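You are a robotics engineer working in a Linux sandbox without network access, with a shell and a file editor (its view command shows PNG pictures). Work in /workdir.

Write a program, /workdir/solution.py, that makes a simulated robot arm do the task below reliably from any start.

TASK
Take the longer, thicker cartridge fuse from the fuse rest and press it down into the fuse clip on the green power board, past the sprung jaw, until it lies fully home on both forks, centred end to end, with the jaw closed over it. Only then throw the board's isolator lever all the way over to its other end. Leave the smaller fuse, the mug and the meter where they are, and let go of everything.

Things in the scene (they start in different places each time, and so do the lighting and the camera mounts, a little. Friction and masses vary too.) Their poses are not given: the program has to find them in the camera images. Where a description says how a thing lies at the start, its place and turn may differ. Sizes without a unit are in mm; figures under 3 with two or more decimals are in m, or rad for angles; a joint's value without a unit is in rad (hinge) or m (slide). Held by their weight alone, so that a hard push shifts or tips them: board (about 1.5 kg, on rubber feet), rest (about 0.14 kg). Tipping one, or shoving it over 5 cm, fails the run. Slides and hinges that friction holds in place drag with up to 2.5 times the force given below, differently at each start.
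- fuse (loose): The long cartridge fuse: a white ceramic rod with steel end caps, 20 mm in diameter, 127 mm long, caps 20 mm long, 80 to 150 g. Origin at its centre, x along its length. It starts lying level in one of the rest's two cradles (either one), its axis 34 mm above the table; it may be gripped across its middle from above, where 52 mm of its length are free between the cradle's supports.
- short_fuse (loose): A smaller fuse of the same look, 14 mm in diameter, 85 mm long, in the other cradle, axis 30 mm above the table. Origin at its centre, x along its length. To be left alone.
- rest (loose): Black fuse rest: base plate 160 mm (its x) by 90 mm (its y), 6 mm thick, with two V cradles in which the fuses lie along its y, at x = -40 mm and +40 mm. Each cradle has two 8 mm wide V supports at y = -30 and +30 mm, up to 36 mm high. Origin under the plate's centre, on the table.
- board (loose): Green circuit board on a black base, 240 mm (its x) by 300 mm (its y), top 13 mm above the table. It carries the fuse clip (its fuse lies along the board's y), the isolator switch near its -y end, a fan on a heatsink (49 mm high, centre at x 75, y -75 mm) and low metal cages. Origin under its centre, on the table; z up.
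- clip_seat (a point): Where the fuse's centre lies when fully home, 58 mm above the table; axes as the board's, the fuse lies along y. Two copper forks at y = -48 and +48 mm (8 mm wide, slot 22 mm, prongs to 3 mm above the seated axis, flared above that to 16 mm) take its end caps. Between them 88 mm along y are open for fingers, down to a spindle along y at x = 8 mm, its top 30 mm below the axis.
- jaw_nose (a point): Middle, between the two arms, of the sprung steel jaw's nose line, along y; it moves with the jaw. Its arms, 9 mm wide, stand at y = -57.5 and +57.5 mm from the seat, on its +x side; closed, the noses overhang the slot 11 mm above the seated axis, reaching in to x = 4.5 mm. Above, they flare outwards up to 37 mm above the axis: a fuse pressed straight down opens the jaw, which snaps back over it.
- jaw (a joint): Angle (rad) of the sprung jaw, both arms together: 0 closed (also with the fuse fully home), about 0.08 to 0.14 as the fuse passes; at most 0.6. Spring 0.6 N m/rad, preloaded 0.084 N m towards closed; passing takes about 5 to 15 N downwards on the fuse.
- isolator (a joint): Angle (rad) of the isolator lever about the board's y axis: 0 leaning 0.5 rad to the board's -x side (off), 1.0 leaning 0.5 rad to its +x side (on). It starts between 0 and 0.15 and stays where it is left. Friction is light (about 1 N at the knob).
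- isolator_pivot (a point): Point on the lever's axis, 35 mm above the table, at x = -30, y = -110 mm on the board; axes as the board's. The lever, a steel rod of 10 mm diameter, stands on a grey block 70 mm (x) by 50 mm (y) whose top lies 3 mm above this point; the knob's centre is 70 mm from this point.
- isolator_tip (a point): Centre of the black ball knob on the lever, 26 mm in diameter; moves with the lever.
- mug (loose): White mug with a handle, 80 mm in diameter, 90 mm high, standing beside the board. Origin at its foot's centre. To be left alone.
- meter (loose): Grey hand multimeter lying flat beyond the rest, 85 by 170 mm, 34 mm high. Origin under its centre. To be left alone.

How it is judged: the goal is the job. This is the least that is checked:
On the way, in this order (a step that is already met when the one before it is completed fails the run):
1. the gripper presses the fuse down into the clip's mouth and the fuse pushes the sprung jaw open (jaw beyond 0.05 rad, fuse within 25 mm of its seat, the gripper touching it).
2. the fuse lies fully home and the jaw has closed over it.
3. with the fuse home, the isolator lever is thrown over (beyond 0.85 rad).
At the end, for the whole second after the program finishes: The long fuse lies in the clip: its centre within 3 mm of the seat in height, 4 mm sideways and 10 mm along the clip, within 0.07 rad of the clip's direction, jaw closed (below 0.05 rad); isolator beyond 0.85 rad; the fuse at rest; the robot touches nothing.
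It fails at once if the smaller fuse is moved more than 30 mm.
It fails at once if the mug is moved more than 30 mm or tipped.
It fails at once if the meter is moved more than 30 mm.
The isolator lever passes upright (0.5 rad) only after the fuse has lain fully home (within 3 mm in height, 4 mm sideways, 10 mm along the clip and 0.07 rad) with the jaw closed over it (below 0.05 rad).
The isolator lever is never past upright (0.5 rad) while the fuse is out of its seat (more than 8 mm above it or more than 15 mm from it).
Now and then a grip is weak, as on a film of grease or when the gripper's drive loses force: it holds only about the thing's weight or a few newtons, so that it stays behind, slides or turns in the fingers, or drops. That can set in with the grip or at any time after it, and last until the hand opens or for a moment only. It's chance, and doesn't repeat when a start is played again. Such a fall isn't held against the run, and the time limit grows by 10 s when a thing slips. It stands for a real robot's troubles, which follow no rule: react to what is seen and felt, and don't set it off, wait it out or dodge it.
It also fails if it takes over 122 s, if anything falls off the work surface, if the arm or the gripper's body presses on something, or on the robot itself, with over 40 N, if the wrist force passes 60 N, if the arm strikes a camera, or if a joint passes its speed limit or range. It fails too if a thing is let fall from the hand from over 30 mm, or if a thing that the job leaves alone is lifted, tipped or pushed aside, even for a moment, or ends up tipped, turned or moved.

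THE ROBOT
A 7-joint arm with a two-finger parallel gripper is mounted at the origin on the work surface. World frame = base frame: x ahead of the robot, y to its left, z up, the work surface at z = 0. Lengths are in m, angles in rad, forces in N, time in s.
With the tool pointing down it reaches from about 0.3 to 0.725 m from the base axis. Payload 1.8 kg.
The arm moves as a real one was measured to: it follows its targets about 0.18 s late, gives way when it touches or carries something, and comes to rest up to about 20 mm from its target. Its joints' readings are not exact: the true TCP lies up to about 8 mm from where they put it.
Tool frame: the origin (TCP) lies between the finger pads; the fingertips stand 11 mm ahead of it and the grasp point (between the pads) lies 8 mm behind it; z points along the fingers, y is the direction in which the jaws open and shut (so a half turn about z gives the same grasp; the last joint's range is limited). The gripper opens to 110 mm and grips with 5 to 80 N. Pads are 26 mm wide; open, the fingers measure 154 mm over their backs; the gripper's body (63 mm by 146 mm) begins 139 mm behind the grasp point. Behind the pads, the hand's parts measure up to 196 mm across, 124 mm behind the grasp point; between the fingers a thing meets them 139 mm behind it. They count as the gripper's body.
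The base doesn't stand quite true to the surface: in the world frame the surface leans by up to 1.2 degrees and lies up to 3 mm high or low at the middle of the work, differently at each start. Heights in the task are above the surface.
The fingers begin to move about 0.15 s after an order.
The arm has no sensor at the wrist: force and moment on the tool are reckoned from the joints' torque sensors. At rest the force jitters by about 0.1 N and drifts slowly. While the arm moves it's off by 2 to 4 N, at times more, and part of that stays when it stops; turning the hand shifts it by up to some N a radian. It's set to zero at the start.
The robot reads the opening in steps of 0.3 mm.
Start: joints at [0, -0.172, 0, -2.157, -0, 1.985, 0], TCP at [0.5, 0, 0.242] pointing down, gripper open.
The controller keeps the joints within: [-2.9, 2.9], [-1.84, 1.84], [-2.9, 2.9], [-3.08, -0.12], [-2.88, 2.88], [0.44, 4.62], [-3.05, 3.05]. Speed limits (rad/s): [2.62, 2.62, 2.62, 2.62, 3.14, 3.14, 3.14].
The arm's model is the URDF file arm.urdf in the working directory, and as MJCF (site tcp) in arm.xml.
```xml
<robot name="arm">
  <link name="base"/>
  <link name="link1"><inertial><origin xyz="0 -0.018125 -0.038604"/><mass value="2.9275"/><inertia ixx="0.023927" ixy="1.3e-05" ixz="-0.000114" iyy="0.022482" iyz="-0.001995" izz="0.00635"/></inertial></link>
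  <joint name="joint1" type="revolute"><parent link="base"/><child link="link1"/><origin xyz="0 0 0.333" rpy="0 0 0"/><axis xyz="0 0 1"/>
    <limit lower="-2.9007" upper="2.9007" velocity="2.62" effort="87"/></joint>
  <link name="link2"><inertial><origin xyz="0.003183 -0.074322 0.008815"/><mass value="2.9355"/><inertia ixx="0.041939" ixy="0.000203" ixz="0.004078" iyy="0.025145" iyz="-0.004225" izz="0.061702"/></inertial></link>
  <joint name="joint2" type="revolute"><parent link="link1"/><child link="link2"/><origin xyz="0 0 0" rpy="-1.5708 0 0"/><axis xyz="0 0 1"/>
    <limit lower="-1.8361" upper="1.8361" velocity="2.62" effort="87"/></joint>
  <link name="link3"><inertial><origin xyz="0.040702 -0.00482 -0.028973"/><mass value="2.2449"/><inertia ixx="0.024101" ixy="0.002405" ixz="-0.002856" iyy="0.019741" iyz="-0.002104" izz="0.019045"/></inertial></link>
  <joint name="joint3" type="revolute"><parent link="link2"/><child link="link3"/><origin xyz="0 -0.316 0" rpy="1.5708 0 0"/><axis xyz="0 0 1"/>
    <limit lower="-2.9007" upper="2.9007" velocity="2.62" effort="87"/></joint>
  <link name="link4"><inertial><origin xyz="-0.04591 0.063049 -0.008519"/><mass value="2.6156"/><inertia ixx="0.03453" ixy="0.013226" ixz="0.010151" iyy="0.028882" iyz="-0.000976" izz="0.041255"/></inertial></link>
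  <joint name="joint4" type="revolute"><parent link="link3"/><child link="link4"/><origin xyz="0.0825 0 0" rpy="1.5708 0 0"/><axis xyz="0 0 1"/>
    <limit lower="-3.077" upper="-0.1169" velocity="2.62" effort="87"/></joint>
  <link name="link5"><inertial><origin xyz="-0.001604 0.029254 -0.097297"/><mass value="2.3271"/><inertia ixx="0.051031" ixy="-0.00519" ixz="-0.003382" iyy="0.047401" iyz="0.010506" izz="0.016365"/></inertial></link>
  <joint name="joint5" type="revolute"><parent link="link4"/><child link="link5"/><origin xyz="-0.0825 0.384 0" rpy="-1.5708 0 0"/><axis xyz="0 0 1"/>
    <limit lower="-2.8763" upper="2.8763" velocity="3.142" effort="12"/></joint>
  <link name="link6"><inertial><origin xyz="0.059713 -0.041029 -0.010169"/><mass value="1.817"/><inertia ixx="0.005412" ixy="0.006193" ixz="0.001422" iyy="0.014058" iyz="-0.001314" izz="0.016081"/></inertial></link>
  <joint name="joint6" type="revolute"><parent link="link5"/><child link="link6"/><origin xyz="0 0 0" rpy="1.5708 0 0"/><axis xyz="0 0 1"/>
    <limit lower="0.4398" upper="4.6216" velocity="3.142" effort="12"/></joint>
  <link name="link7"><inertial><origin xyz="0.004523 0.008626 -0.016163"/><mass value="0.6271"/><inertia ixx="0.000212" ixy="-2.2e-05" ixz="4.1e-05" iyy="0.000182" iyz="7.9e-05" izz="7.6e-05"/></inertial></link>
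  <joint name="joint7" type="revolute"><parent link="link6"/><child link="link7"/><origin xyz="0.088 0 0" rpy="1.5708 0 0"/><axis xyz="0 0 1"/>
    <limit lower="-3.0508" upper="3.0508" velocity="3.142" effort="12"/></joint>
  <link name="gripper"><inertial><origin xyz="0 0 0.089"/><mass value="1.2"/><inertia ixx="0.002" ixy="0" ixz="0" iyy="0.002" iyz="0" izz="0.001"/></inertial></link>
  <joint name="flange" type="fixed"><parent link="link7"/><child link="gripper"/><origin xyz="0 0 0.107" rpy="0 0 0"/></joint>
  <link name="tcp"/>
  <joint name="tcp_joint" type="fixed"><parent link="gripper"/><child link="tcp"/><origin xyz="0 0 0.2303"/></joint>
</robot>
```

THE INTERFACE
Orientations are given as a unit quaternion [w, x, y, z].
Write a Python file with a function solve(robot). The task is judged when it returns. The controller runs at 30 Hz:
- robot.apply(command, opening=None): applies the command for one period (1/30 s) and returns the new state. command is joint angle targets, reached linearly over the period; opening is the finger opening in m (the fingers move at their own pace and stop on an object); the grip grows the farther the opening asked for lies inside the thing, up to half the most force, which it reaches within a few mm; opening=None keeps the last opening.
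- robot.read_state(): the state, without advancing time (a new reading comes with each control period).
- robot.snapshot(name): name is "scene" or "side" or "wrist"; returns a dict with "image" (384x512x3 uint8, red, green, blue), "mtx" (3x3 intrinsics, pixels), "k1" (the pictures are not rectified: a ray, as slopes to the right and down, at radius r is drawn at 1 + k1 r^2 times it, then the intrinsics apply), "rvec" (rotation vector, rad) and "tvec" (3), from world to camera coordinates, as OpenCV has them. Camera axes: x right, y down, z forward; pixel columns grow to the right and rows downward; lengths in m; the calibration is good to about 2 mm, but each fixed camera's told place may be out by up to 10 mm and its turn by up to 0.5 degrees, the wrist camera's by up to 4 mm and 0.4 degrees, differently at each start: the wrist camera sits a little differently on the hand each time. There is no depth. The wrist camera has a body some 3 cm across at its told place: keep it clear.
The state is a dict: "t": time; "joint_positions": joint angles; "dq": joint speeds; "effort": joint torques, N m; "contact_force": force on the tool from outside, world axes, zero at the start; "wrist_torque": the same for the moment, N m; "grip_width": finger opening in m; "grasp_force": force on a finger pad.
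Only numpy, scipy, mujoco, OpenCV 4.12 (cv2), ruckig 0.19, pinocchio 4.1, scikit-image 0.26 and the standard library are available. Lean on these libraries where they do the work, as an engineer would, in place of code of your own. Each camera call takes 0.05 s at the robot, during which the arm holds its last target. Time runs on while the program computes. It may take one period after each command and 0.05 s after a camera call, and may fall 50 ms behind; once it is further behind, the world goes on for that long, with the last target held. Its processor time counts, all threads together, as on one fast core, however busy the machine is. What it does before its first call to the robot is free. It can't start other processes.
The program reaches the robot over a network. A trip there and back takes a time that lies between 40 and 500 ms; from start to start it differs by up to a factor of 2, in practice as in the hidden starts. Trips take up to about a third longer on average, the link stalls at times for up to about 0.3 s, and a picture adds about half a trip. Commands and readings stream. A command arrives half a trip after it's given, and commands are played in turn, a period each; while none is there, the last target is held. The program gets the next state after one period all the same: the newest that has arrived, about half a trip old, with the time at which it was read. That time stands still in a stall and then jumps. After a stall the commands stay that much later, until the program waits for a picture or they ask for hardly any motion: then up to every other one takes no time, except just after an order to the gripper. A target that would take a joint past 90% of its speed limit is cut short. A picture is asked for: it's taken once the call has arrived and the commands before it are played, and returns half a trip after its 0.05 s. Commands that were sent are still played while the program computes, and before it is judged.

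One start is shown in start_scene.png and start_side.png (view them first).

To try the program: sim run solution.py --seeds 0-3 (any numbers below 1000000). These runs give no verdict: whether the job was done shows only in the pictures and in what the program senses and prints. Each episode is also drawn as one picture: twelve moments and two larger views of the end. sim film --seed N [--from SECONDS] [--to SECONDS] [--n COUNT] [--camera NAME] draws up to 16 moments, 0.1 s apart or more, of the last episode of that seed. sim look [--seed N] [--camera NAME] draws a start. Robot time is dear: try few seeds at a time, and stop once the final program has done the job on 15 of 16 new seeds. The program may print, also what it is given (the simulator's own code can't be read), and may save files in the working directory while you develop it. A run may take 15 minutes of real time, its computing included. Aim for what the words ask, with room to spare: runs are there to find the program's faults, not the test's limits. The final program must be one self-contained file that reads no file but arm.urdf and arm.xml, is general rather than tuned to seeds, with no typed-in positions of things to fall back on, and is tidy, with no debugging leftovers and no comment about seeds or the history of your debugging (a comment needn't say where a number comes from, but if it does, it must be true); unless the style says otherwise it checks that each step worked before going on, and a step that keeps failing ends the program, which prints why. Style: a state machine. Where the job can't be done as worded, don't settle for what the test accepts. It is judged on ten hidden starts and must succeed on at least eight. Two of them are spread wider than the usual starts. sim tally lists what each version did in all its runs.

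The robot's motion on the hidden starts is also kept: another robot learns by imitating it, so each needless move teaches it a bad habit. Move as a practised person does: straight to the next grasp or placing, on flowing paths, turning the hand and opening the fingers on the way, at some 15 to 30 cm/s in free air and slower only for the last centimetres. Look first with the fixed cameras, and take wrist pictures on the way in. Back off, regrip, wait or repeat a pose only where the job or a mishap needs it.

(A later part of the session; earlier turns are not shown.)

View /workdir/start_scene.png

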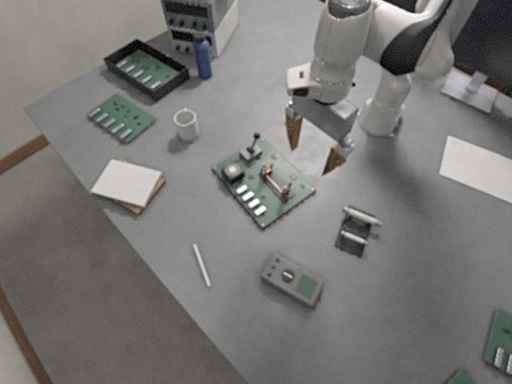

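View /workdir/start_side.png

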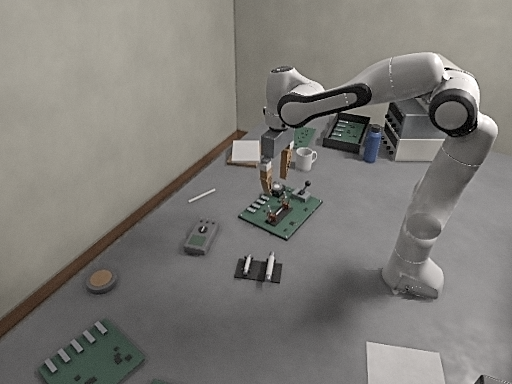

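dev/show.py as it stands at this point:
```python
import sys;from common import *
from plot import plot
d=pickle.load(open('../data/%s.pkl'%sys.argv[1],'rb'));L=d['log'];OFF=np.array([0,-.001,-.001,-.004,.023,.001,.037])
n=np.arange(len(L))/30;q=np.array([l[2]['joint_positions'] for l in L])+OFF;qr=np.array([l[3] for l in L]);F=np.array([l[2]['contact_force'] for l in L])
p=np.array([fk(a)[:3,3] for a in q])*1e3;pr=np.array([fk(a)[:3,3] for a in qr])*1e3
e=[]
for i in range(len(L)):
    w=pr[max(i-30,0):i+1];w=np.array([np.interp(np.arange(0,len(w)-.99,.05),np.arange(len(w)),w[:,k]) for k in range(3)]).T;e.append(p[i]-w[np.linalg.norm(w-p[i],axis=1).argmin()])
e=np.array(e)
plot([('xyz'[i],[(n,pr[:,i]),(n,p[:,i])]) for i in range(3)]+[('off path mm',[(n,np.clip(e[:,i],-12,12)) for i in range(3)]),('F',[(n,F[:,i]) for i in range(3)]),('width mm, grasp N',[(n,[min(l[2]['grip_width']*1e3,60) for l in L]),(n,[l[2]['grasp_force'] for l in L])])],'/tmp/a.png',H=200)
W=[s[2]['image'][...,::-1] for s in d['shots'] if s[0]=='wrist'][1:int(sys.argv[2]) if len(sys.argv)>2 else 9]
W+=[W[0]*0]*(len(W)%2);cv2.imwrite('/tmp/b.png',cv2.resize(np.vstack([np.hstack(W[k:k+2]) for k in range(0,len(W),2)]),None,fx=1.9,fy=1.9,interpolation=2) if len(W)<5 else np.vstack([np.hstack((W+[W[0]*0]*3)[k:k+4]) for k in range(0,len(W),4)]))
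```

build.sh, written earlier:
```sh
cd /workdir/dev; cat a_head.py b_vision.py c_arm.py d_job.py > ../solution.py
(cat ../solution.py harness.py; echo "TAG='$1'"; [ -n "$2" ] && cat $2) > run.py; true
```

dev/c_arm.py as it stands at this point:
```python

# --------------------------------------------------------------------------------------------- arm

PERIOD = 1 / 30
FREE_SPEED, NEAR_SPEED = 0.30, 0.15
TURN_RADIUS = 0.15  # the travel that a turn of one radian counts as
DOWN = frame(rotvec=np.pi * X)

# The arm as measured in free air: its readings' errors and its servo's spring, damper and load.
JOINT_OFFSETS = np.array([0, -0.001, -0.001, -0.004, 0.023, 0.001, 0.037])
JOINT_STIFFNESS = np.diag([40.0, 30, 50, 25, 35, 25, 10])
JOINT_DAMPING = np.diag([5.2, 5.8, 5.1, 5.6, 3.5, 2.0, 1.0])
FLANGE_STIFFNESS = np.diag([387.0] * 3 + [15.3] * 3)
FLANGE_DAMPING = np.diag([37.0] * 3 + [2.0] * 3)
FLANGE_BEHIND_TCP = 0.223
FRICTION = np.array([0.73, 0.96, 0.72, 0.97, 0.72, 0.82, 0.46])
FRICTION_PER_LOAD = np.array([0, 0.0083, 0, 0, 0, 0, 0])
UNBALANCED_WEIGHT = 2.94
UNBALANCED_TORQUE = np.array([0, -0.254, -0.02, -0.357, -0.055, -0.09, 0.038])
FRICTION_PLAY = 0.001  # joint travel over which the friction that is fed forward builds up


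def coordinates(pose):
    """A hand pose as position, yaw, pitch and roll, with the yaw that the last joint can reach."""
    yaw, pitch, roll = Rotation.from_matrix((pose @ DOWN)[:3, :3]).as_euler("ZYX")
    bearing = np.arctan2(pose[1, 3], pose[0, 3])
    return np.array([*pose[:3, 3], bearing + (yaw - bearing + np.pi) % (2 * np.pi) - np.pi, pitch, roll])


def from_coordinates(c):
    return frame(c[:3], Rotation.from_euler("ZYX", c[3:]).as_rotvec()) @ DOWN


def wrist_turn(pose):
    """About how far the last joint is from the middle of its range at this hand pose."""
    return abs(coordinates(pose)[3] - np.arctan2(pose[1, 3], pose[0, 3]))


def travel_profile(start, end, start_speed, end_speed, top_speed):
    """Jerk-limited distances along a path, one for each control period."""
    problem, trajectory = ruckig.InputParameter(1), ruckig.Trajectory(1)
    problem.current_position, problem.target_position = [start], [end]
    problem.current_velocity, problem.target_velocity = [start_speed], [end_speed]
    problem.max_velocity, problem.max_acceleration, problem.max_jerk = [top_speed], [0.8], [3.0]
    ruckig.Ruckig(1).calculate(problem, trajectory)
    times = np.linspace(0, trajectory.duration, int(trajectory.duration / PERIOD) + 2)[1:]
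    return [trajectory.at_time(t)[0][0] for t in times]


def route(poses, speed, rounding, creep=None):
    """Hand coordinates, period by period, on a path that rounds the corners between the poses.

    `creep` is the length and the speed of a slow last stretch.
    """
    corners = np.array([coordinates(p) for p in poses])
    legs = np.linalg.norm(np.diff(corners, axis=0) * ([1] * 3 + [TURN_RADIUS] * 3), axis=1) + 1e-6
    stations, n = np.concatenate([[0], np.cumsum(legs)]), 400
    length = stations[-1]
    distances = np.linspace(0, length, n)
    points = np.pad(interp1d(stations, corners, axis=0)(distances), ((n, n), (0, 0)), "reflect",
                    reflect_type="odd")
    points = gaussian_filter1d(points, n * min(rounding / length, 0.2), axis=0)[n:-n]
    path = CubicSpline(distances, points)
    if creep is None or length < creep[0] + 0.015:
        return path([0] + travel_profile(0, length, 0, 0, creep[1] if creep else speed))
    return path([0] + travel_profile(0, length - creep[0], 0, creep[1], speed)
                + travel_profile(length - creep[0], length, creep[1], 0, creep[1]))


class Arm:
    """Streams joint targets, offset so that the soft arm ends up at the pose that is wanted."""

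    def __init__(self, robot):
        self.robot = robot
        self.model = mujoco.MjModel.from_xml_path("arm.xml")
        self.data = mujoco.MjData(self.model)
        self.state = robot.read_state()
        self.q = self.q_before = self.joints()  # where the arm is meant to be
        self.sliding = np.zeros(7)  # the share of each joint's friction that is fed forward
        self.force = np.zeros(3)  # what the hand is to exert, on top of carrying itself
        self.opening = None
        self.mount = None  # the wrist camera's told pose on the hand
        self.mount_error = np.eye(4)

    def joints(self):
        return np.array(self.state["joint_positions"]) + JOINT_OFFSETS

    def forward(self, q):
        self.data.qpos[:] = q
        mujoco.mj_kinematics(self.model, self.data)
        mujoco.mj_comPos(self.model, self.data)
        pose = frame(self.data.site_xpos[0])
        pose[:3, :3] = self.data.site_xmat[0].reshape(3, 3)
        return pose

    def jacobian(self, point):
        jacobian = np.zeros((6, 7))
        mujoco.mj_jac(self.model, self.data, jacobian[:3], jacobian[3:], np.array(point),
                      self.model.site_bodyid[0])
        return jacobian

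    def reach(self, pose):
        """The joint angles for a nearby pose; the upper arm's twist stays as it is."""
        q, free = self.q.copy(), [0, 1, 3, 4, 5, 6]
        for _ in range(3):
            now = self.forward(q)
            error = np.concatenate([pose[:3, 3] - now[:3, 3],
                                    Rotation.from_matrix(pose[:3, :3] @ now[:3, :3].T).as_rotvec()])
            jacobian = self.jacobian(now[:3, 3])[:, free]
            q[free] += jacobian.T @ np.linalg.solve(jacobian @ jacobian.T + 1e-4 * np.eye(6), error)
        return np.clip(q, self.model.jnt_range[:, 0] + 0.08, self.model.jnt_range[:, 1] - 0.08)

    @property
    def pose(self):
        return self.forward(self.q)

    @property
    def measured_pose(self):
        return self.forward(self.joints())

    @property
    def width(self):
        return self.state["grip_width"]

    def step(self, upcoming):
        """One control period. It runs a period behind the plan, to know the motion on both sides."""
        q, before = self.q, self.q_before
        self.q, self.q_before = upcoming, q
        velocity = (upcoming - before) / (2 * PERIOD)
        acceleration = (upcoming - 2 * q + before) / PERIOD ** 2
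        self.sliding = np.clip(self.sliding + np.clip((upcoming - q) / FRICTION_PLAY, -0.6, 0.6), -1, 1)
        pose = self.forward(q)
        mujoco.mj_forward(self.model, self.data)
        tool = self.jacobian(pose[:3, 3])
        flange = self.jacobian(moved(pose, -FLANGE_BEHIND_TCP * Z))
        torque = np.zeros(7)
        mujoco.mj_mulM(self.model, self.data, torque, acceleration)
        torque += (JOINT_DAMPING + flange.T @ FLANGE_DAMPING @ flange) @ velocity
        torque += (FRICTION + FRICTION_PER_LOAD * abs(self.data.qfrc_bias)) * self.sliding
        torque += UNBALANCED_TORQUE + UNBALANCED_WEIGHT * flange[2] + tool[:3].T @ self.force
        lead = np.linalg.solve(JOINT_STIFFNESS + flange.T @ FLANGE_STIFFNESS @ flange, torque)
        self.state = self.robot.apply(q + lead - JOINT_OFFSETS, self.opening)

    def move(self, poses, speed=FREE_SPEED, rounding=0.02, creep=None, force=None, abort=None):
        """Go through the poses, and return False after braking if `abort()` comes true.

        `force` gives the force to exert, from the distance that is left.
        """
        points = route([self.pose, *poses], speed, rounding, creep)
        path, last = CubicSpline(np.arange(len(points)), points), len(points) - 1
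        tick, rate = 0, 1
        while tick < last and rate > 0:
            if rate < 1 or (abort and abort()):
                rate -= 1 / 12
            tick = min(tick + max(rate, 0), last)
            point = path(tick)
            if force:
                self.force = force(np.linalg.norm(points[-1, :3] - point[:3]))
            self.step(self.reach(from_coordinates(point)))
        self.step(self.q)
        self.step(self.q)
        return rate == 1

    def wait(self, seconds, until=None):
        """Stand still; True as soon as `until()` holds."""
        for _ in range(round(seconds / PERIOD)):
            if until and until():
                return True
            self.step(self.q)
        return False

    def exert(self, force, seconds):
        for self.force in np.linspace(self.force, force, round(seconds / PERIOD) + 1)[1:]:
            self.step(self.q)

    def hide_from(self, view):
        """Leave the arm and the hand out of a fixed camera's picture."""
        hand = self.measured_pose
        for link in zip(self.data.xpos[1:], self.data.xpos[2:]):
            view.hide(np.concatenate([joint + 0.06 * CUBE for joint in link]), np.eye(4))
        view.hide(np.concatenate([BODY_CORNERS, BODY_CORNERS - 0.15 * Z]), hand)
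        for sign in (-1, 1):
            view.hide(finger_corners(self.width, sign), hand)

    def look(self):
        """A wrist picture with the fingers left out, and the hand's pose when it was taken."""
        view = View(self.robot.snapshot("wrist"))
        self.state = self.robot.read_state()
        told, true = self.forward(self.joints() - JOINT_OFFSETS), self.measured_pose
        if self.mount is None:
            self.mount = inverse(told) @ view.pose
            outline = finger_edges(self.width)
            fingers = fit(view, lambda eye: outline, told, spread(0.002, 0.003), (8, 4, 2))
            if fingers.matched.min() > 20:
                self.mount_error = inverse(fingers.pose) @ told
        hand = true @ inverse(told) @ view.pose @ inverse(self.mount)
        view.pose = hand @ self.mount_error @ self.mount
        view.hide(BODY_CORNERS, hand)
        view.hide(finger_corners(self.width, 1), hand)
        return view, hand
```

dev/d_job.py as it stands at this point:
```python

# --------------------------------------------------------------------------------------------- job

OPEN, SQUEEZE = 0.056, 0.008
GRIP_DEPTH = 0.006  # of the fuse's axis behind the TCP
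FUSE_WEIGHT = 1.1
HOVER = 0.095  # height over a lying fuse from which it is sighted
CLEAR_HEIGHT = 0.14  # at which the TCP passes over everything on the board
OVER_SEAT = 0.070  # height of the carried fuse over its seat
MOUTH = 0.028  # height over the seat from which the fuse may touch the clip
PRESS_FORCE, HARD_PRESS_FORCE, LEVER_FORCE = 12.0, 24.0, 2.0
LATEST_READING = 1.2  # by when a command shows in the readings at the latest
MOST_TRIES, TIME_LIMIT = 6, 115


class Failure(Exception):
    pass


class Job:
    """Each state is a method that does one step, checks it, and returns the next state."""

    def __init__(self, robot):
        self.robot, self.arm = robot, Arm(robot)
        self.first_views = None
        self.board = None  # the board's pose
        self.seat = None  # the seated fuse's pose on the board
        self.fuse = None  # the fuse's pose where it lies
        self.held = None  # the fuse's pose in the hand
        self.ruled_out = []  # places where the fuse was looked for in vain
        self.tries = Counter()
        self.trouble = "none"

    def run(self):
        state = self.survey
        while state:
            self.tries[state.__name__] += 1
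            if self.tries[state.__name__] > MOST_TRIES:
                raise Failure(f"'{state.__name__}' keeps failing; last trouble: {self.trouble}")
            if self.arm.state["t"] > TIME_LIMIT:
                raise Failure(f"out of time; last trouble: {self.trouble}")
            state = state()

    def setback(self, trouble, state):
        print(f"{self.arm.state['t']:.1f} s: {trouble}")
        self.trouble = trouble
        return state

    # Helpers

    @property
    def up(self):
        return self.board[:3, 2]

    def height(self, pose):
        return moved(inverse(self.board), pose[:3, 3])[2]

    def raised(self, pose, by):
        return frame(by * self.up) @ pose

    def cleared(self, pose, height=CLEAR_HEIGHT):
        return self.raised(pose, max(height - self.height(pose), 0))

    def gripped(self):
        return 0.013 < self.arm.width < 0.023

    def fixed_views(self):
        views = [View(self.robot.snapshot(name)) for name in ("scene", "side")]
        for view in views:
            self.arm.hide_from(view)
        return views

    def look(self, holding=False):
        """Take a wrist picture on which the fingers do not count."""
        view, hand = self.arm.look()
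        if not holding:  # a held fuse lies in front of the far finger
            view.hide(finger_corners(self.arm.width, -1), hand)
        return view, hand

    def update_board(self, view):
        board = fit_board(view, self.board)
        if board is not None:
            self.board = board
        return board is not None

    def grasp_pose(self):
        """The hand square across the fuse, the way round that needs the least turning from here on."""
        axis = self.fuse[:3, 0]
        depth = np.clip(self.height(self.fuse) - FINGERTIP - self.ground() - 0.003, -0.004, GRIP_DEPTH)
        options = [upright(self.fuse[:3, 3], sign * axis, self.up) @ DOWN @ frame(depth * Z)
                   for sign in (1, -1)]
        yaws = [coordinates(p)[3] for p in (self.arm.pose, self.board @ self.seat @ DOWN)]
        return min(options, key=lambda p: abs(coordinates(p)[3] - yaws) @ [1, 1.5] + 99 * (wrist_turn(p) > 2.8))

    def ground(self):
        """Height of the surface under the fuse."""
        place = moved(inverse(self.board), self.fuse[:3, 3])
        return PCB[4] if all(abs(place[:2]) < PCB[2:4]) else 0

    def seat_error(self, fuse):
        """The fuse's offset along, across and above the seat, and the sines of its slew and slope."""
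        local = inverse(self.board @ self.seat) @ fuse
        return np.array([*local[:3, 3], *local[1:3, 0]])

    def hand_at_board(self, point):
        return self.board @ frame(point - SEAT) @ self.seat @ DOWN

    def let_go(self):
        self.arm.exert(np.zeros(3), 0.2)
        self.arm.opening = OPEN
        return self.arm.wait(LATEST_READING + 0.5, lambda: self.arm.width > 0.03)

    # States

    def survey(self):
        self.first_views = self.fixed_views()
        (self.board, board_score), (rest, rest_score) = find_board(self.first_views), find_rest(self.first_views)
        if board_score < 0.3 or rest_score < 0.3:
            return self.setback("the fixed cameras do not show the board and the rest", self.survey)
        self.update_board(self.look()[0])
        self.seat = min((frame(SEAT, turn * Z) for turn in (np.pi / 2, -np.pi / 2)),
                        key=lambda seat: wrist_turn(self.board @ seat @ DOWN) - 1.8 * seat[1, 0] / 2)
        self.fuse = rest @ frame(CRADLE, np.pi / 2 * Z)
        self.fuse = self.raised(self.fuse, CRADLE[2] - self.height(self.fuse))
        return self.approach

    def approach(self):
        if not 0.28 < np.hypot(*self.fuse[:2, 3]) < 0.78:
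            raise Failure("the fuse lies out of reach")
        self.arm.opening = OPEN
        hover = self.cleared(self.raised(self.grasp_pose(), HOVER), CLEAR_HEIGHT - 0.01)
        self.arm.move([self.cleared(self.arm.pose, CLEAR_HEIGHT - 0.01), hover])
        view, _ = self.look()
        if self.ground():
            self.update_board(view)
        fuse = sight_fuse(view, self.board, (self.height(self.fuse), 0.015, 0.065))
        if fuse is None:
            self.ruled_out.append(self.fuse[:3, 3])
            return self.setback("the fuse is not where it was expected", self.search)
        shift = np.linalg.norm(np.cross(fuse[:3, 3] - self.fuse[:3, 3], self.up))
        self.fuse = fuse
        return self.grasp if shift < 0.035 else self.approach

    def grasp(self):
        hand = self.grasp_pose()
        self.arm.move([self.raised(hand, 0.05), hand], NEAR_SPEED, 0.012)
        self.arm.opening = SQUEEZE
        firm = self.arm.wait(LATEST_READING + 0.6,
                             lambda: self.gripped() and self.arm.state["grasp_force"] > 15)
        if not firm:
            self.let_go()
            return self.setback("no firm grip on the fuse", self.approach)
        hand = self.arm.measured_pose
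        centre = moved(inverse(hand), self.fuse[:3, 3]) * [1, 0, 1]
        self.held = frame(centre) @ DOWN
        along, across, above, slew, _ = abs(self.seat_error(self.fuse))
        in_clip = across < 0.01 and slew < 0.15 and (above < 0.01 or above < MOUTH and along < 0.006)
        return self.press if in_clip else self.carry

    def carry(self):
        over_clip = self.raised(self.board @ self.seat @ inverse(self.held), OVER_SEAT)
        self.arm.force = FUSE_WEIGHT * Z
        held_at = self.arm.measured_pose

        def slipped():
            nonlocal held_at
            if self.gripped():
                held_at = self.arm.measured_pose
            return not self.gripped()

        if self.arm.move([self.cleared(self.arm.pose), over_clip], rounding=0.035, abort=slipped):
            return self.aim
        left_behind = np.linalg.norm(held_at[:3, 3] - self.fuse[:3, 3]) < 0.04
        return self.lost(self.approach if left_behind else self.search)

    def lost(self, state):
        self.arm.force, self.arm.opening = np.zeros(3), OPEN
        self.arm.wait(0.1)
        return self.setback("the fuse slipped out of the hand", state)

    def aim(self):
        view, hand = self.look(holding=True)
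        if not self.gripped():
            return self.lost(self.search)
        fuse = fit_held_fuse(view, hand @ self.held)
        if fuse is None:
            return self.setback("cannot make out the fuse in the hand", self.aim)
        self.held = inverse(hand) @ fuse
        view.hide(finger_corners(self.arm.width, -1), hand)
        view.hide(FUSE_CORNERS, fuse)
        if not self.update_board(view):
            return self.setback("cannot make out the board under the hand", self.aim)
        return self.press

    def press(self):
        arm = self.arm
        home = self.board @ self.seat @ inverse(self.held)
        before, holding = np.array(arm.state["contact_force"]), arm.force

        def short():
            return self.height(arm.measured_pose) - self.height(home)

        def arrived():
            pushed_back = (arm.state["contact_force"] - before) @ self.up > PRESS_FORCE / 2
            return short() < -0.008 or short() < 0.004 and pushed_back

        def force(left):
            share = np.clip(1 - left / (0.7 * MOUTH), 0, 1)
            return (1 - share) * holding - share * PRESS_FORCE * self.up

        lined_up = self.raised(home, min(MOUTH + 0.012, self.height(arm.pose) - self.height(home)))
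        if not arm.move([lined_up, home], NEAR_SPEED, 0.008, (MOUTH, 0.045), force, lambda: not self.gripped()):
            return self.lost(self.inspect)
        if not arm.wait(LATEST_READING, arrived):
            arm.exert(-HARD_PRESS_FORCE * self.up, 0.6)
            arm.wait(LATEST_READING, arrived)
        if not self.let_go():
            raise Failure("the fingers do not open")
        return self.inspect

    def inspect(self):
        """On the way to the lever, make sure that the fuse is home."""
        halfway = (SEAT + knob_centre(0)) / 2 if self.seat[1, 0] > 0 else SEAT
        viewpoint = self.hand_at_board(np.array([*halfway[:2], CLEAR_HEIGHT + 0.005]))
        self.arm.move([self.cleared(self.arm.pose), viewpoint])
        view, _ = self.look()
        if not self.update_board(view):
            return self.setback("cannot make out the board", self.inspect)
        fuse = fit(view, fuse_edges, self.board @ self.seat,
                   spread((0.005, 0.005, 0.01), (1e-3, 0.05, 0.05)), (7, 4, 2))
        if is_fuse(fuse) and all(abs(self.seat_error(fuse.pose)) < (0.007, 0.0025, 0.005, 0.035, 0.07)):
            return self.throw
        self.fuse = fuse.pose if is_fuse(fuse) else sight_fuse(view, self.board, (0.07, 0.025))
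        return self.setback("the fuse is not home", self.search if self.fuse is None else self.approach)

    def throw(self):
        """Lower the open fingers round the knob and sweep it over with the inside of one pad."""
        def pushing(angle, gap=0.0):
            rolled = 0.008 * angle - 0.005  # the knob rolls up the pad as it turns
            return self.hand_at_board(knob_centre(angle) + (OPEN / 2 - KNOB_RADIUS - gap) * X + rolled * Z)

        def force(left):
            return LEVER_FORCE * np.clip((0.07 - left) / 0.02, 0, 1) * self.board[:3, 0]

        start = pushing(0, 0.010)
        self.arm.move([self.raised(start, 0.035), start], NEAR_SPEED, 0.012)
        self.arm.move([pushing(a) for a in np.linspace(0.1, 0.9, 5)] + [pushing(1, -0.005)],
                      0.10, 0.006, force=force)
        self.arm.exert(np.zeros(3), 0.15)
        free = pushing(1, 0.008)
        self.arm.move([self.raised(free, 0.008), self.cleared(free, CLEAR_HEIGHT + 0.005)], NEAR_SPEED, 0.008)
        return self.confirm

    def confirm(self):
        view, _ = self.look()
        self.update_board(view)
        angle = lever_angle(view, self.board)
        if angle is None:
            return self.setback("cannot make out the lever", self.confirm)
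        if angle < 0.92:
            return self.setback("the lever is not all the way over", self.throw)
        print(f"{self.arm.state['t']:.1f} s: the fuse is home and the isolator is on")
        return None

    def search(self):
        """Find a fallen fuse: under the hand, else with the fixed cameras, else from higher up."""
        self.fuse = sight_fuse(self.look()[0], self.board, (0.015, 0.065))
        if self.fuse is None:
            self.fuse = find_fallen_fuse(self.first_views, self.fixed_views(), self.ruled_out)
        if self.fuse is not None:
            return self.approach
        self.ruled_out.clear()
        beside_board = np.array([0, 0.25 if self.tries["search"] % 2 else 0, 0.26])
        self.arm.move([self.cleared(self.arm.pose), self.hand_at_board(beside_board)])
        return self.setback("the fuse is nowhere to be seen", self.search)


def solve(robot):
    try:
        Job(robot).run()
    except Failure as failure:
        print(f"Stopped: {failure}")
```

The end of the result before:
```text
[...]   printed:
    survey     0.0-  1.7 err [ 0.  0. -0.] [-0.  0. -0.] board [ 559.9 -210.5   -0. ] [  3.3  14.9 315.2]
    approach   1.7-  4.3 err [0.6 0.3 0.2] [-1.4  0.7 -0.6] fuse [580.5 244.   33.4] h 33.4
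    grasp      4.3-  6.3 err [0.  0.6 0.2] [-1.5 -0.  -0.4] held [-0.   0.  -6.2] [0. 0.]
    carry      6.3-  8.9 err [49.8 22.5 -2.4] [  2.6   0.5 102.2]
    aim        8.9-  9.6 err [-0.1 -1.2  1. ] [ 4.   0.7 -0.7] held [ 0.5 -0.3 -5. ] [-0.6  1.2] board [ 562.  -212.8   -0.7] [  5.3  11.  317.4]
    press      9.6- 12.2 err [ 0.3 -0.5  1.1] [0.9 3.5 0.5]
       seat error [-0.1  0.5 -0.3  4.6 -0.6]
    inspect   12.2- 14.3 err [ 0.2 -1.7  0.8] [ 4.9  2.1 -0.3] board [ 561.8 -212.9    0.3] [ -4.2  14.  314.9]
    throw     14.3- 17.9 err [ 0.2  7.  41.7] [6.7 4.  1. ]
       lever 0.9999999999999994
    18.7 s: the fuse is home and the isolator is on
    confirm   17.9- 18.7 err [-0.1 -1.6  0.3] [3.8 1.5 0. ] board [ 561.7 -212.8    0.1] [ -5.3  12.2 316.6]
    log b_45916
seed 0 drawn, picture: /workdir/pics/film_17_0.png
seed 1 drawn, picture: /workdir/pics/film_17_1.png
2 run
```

```bash
cd /workdir/dev; python show.py b_48171 5
```

View /workdir/pics/film_17_0.png

View /tmp/a.png

View /tmp/b.png

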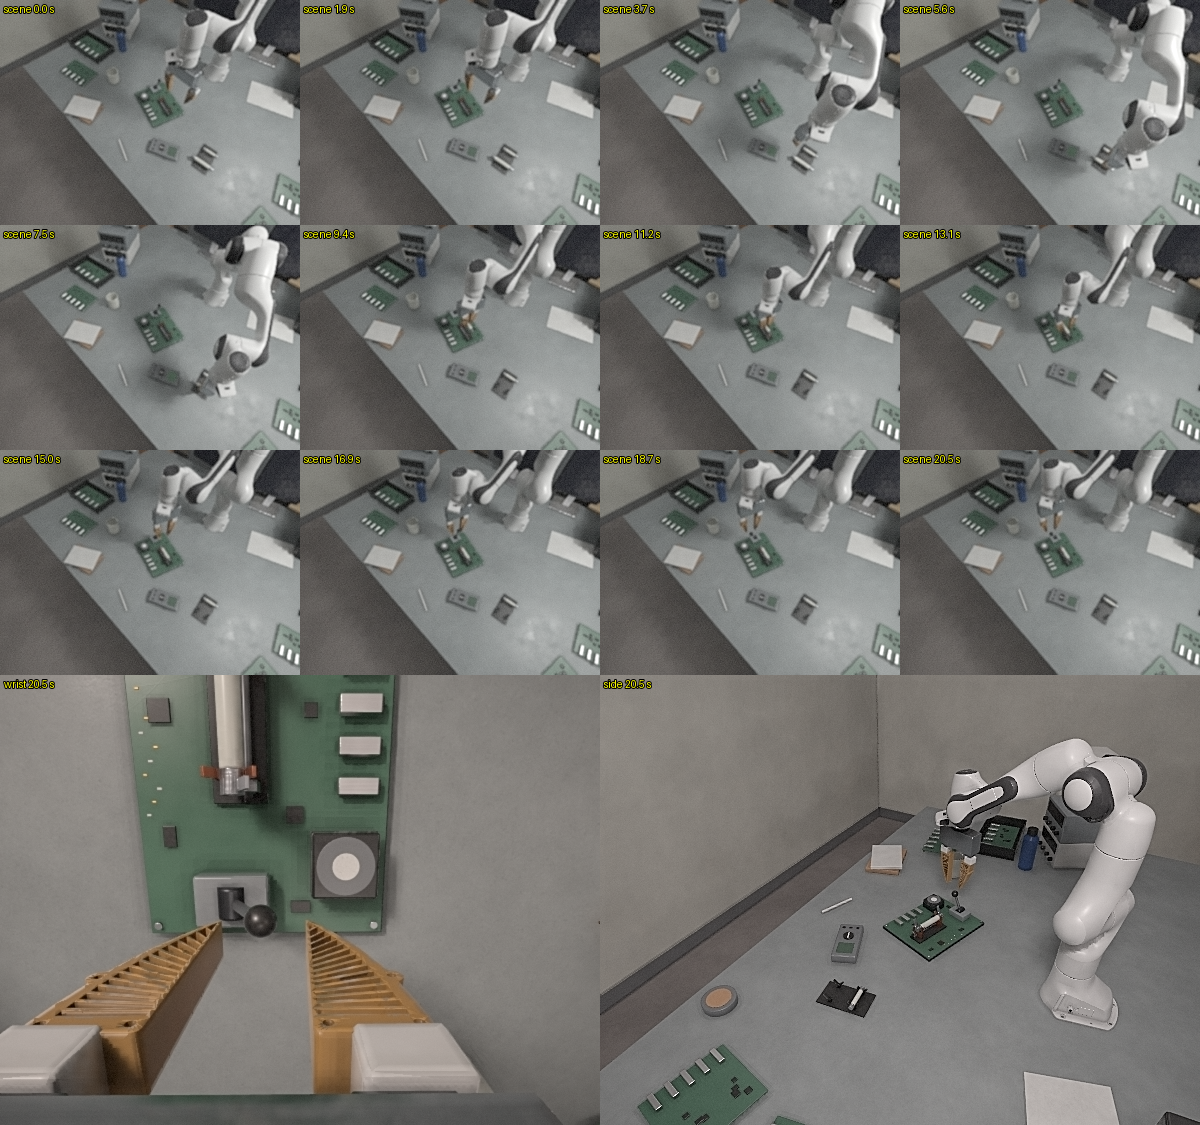

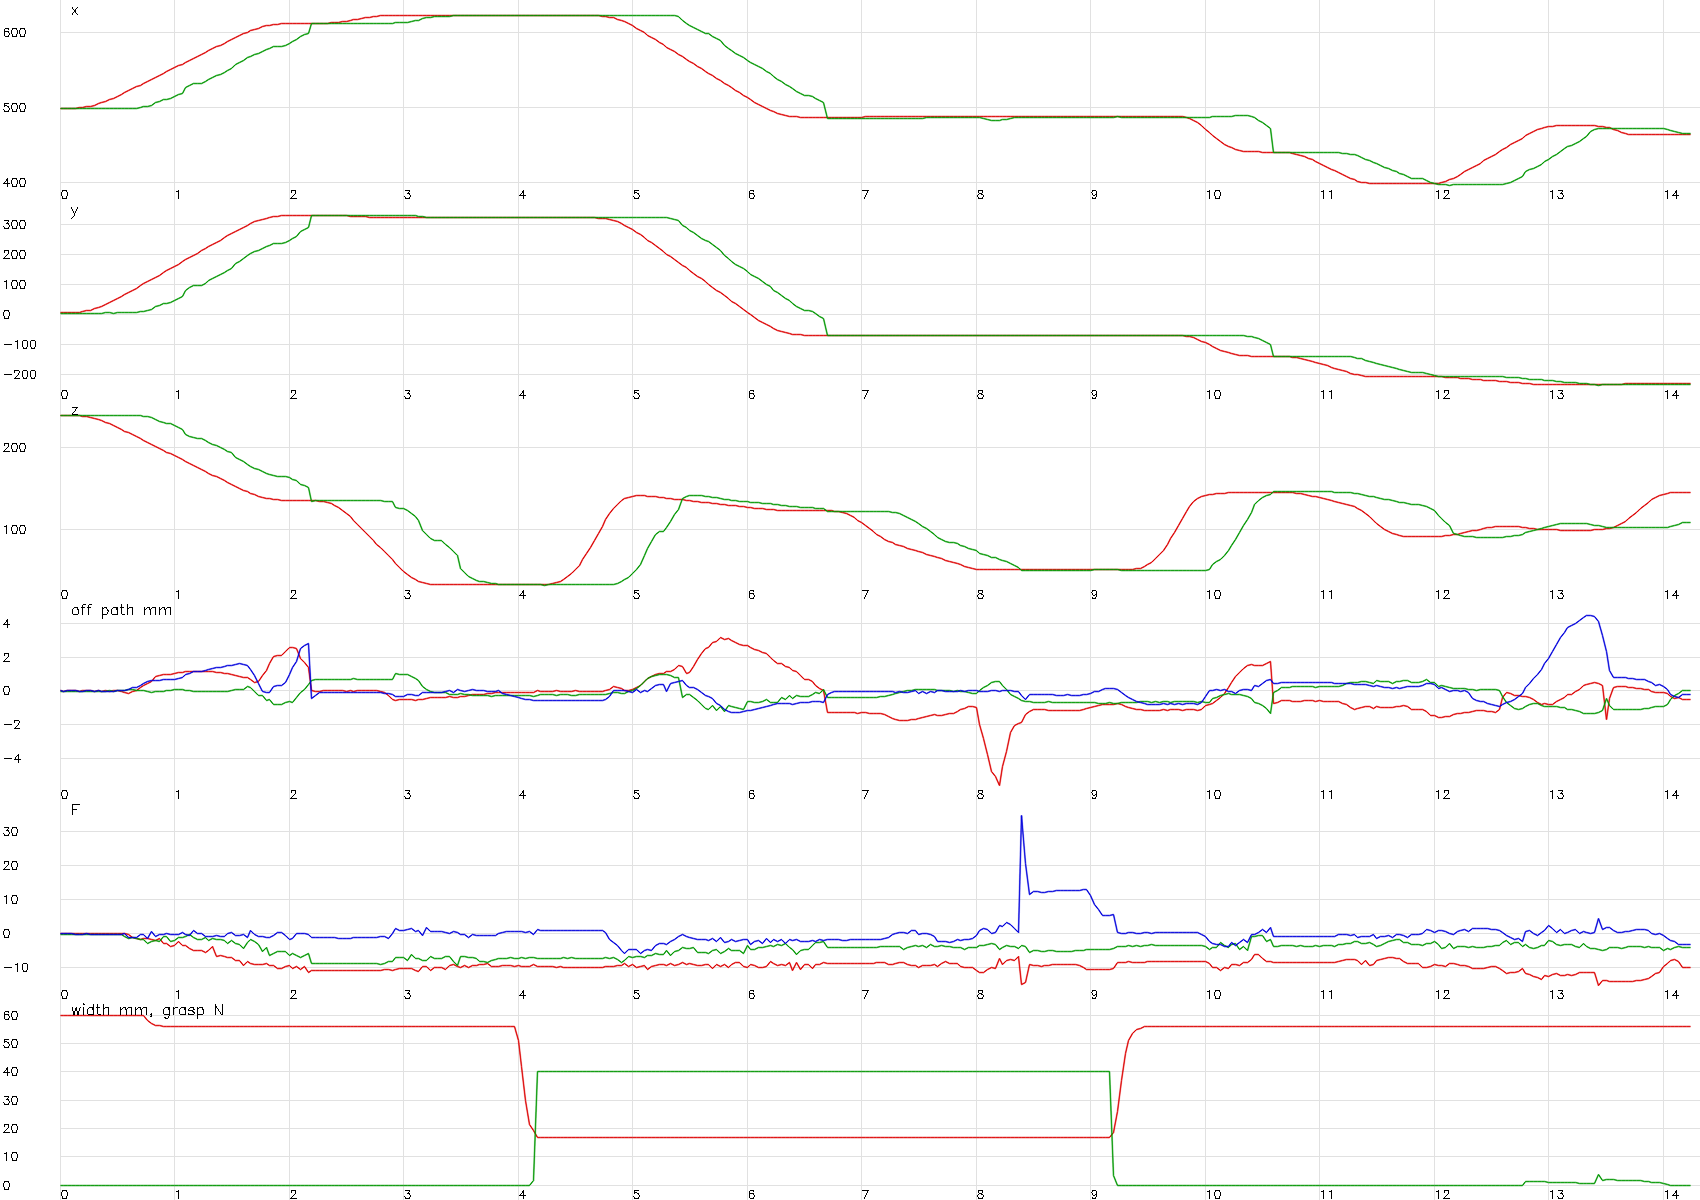

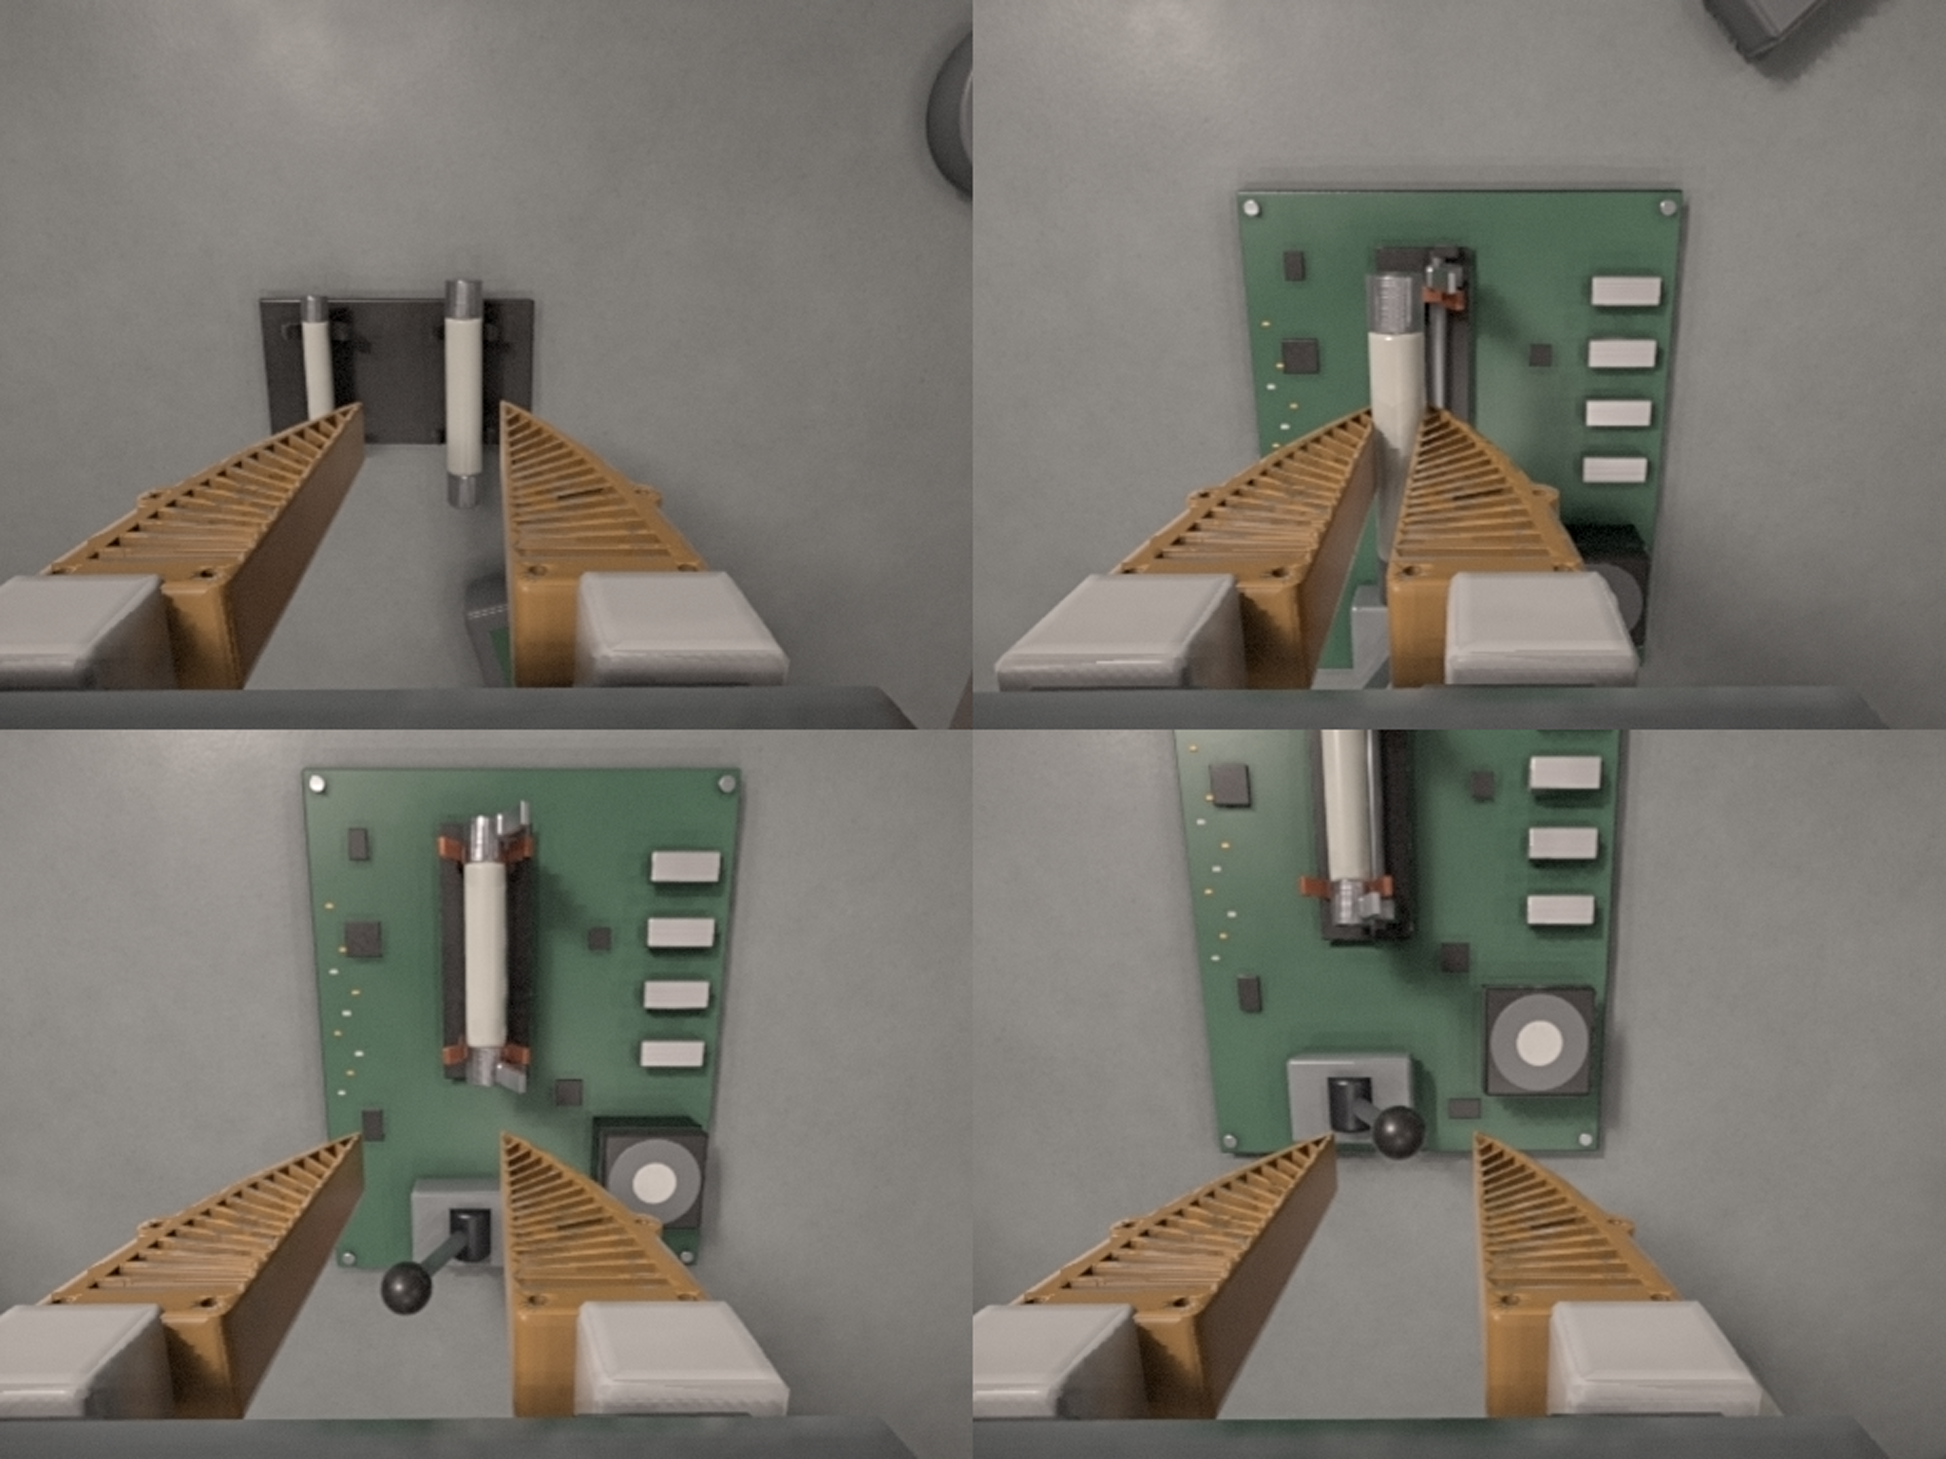

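```bash
cd /workdir/dev; python - <<'E'
s=open('c_arm.py').read()
s=s.replace("creep=None, force=None, abort=None","creep=None, abort=None").replace('''comes true.

        `force` gives the force to exert, from the distance that is left.
        """''','''comes true."""''').replace('''            point = path(tick)
            if force:
                self.force = force(np.linalg.norm(points[-1, :3] - point[:3]))
            self.step(self.reach(from_coordinates(point)))''','''            self.step(self.reach(from_coordinates(path(tick))))''')
open('c_arm.py','w').write(s)
s=open('d_job.py').read()
s=s.replace("PRESS_FORCE, HARD_PRESS_FORCE, LEVER_FORCE = 12.0, 24.0, 2.0","PRESS_FORCE, HARD_PRESS_FORCE = 12.0, 24.0\nOVERTRAVEL = 0.009  # past the lever's end stop; the soft arm makes a few newtons of it")
a=s.index("        def force(left):\n            share");b=s.index("        lined_up =");s=s[:a]+s[b:]
s=s.replace('before, holding = np.array(arm.state["contact_force"]), arm.force','before = np.array(arm.state["contact_force"])')
s=s.replace("(MOUTH, 0.045), force, lambda","(MOUTH, 0.045), lambda").replace("        if not arm.wait(LATEST_READING, arrived):","        arm.exert(-PRESS_FORCE * self.up, 0.3)\n        if not arm.wait(LATEST_READING, arrived):")
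a=s.index("        def force(left):\n            return LEVER");b=s.index("        free = pushing")
s=s[:a]+'''        start = pushing(self.lever, 0.012)
        sweep = [pushing(a) for a in np.linspace(self.lever, 1, 6)[1:-1]] + [pushing(1, -OVERTRAVEL)]
        self.arm.move([self.raised(start, 0.035), start, *sweep], NEAR_SPEED, 0.007,
                      (0.03 + (1 - self.lever) * LEVER_LENGTH, 0.09))
'''+s[b:]
s=s.replace('''        if angle < 0.92:
''','''        if angle < 0.92:
            self.lever = max(angle, 0)
''').replace("        self.ruled_out = []","        self.lever = 0.0  # the angle from which the lever is pushed\n        self.ruled_out = []")
open('d_job.py','w').write(s)
E
sh build.sh c; cd ..; sim run dev/run.py --seeds 8-15 > /tmp/out; grep -vE "^    (survey|carry|throw|confirm|approach)|drawn" /tmp/out | cut -c1-130
```

```text
seed 8: ran (21.42 s, 0.23 s of it while the program computed)
  peaks (forces smoothed over 0.04 s; joint_speed as a share of its limit): {'wrist_N': 11.93, 'joint_speed': 0.3}
  printed:
    grasp      5.0-  7.1 err [ 0.  -0.   0.6] [-0.6 -0.1 -0.3] held [-0.   0.  -6.6] [0. 0.]
    aim        9.4- 10.2 err [ 0.6 -1.6 -0.2] [ 3.2  1.5 -0.1] held [ 1.  -0.3 -8.8] [-0.2 -0.5] board [ 472.3 -143.5    0.3] [  4
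    press     10.2- 13.5 err [-0.5 -1.2  1.8] [ 2.9 -0.5  0.1]
       seat error [  0.1   0.9   0.5   1.3 -12.5]
    inspect   13.5- 15.7 err [-0.4 -1.4  0.8] [ 4.7  1.  -0.2] board [ 472.4 -143.5    0.5] [ -0.3   4.8 200.9]
       lever 0.9999999999999994
    19.9 s: the fuse is home and the isolator is on
    log c_48056
seed 9: ran (22.67 s, 0.21 s of it while the program computed)
  peaks (forces smoothed over 0.04 s; joint_speed as a share of its limit): {'wrist_N': 12.54, 'joint_speed': 0.34}
  printed:
    grasp      5.7-  7.8 err [ 0.2 -0.8  0.7] [ 2.  -0.8 -1.5] held [-0.2  0.  -6.7] [0. 0.]
    aim       10.1- 11.0 err [-0.4 -1.1  0.9] [ 3.6 -0.3 -0.3] held [-0.4 -0.1 -6.6] [-1.4  5.6] board [ 588.2 -103.1   -0.3] [ -7
    press     11.0- 14.4 err [-0.9 -1.5  1.2] [ 2.8  0.2 -2.4]
       seat error [ 0.1  1.3 -0.2 -1.2  7.7]
    inspect   14.4- 16.7 err [-0.1 -1.   0.8] [ 3.6  0.4 -0.2] board [ 588.2 -103.1    0.2] [ -8.5  15.  194.7]
       lever 1.0199999999999994
    21.0 s: the fuse is home and the isolator is on
    log c_49520
seed 10: ran (21.03 s, 0.28 s of it while the program computed)
  peaks (forces smoothed over 0.04 s; joint_speed as a share of its limit): {'wrist_N': 13.01, 'joint_speed': 0.41}
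  printed:
    grasp      4.7-  6.8 err [-0.8 -0.2  0.5] [ 0.6 -1.  -0. ] held [ 0.8  0.  -6.5] [0. 0.]
    aim        8.9-  9.7 err [-0.7 -0.1  0.4] [ 1.2 -0.7  0.2] held [ 0.8 -0.3 -6.1] [-1.8 -2.7] board [ 686.5 -157.6   -1.4] [  1
    press      9.7- 13.0 err [-0.9 -0.3  0. ] [ 0.8 -1.4 -0.1]
       seat error [-1.2 -0.1  1.8  1.2 -7.6]
    inspect   13.0- 15.2 err [-0.6 -0.7 -0.1] [ 2.4 -0.5  0. ] board [ 686.1 -157.6   -1.3] [   2.     6.  -245.2]
       lever 1.0099999999999993
    19.4 s: the fuse is home and the isolator is on
    log c_50576
seed 11: ran (20.39 s, 0.22 s of it while the program computed)
  peaks (forces smoothed over 0.04 s; joint_speed as a share of its limit): {'wrist_N': 11.66, 'joint_speed': 0.27}
  printed:
    grasp      4.5-  6.6 err [ 0.4  0.  -0. ] [-2.6  1.5 -1.3] held [-0.4  0.  -6. ] [0. 0.]
    aim        9.0-  9.7 err [-0.7 -0.3  0.1] [ 1.6 -0.8  0.1] held [  0.6  -0.4 -10.3] [0.1 2.6] board [ 463.2 -110.3   -4.8] [  
    press      9.7- 12.7 err [-0.7 -1.3  2.8] [ 1.8 -1.3 -1.6]
       seat error [ 0.2  1.1 -0.3  9.3 -8.2]
    inspect   12.7- 14.7 err [-0.5 -0.7 -0.5] [-0.1 -1.3 -0.2] board [ 463.2 -110.2   -4.8] [ -10.1   -2.9 -331.4]
       lever 0.9899999999999994
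    18.9 s: the fuse is home and the isolator is on
    log c_48370
seed 12: ran (22.69 s, 0.12 s of it while the program computed)
  peaks (forces smoothed over 0.04 s; joint_speed as a share of its limit): {'wrist_N': 12.53, 'joint_speed': 0.23}
  printed:
    grasp      5.4-  7.6 err [ 0.2 -0.4  0.4] [-1.3 -0.5 -0.7] held [-0.2  0.  -6.4] [0. 0.]
    aim       10.2- 11.2 err [-0.5 -0.3  0.8] [ 1.6 -0.3  0.4] held [-0.5 -0.1 -4.2] [-3.  -5.2] board [ 621.8 -179.2    2. ] [  -
    press     11.2- 14.5 err [-0.4 -0.2  0.9] [ 0.3 -1.   0.3]
       seat error [-0.   0.6  0.2  0.3  1. ]
    inspect   14.5- 16.8 err [-0.4 -1.1 -0. ] [ 2.9 -0.   0.3] board [ 621.6 -179.1    1.8] [  -6.9  -14.7 -224.8]
       lever 1.0199999999999994
    21.0 s: the fuse is home and the isolator is on
    log c_52436
seed 13: ran (20.96 s, 0.45 s of it while the program computed)
  peaks (forces smoothed over 0.04 s; joint_speed as a share of its limit): {'wrist_N': 12.17, 'joint_speed': 0.21}
  printed:
    grasp      4.4-  6.6 err [0.1 0.3 0.4] [-1.5  0.5 -0.4] held [-0.1  0.  -6.4] [0. 0.]
    aim        9.5- 10.1 err [-0.6 -0.4  0. ] [ 1.5 -0.6 -0.1] held [-0.3 -0.1 -4. ] [-2.3 -3.6] board [ 603.7 -224.8   -1. ] [   
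    press     10.1- 13.2 err [-0.3 -1.   1.8] [ 2.6 -1.1  0.7]
       seat error [ 0.4  1.  -0.4 -5.  -0.8]
    inspect   13.2- 15.3 err [-0.5 -0.6 -0.1] [1.9 0.  0.2] board [ 603.7 -224.4   -0.6] [   3.1   13.  -167.4]
       lever 1.0099999999999993
    19.4 s: the fuse is home and the isolator is on
    log c_45039
seed 14: ran (28.67 s, 1.69 s of it while the program computed)
  peaks (forces smoothed over 0.04 s; joint_speed as a share of its limit): {'wrist_N': 1.75, 'joint_speed': 0.52}
  printed:
    5.4 s: the fuse is not where it was expected
    search     5.4-  6.5 err [ 0.  -0.5  0.6] [ 2.1 -0.5 -1. ]
    12.4 s: the fuse is not where it was expected
    search    12.4- 13.4 err [ 0.   0.1 -0.8] [-3.4  1.3 -0.2]
    18.6 s: the fuse is not where it was expected
    search    18.6- 19.8 err [ 0.5 -1.5  1. ] [ 3.6  3.1 -0.2]
    23.8 s: the fuse is not where it was expected
    search    23.8- 25.1 err [ 0.9 -1.4  0.6] [ 4.3  3.7 -0.2]
    Stopped: the fuse lies out of reach
    log c_49875
seed 15: ran (20.99 s, 0.17 s of it while the program computed)
  peaks (forces smoothed over 0.04 s; joint_speed as a share of its limit): {'wrist_N': 18.08, 'joint_speed': 0.39}
  printed:
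    grasp      4.5-  6.8 err [-0.8 -0.2  0.6] [ 0.3 -0.6  0.5] held [ 0.8  0.  -6.6] [0. 0.]
    aim        8.9-  9.7 err [-0.4 -0.8  0. ] [ 2.3 -0.6 -0. ] held [ 1.9 -0.3 -5.5] [-3.8 -8.3] board [ 479.5 -181.6   -3.4] [  1
    press      9.7- 13.2 err [-0.5 -0.7  9. ] [ 1.9 -1.9 -1.5]
       seat error [ 0.8 -0.  -1.3  4.3 -7.4]
    inspect   13.2- 15.3 err [-0.3 -0.9 -0.3] [ 1.2 -0.4  0.1] board [ 478.8 -181.7   -3.7] [   9.7    3.3 -315.8]
       lever 0.9899999999999994
    19.4 s: the fuse is home and the isolator is on
    log c_47771
8 run
```

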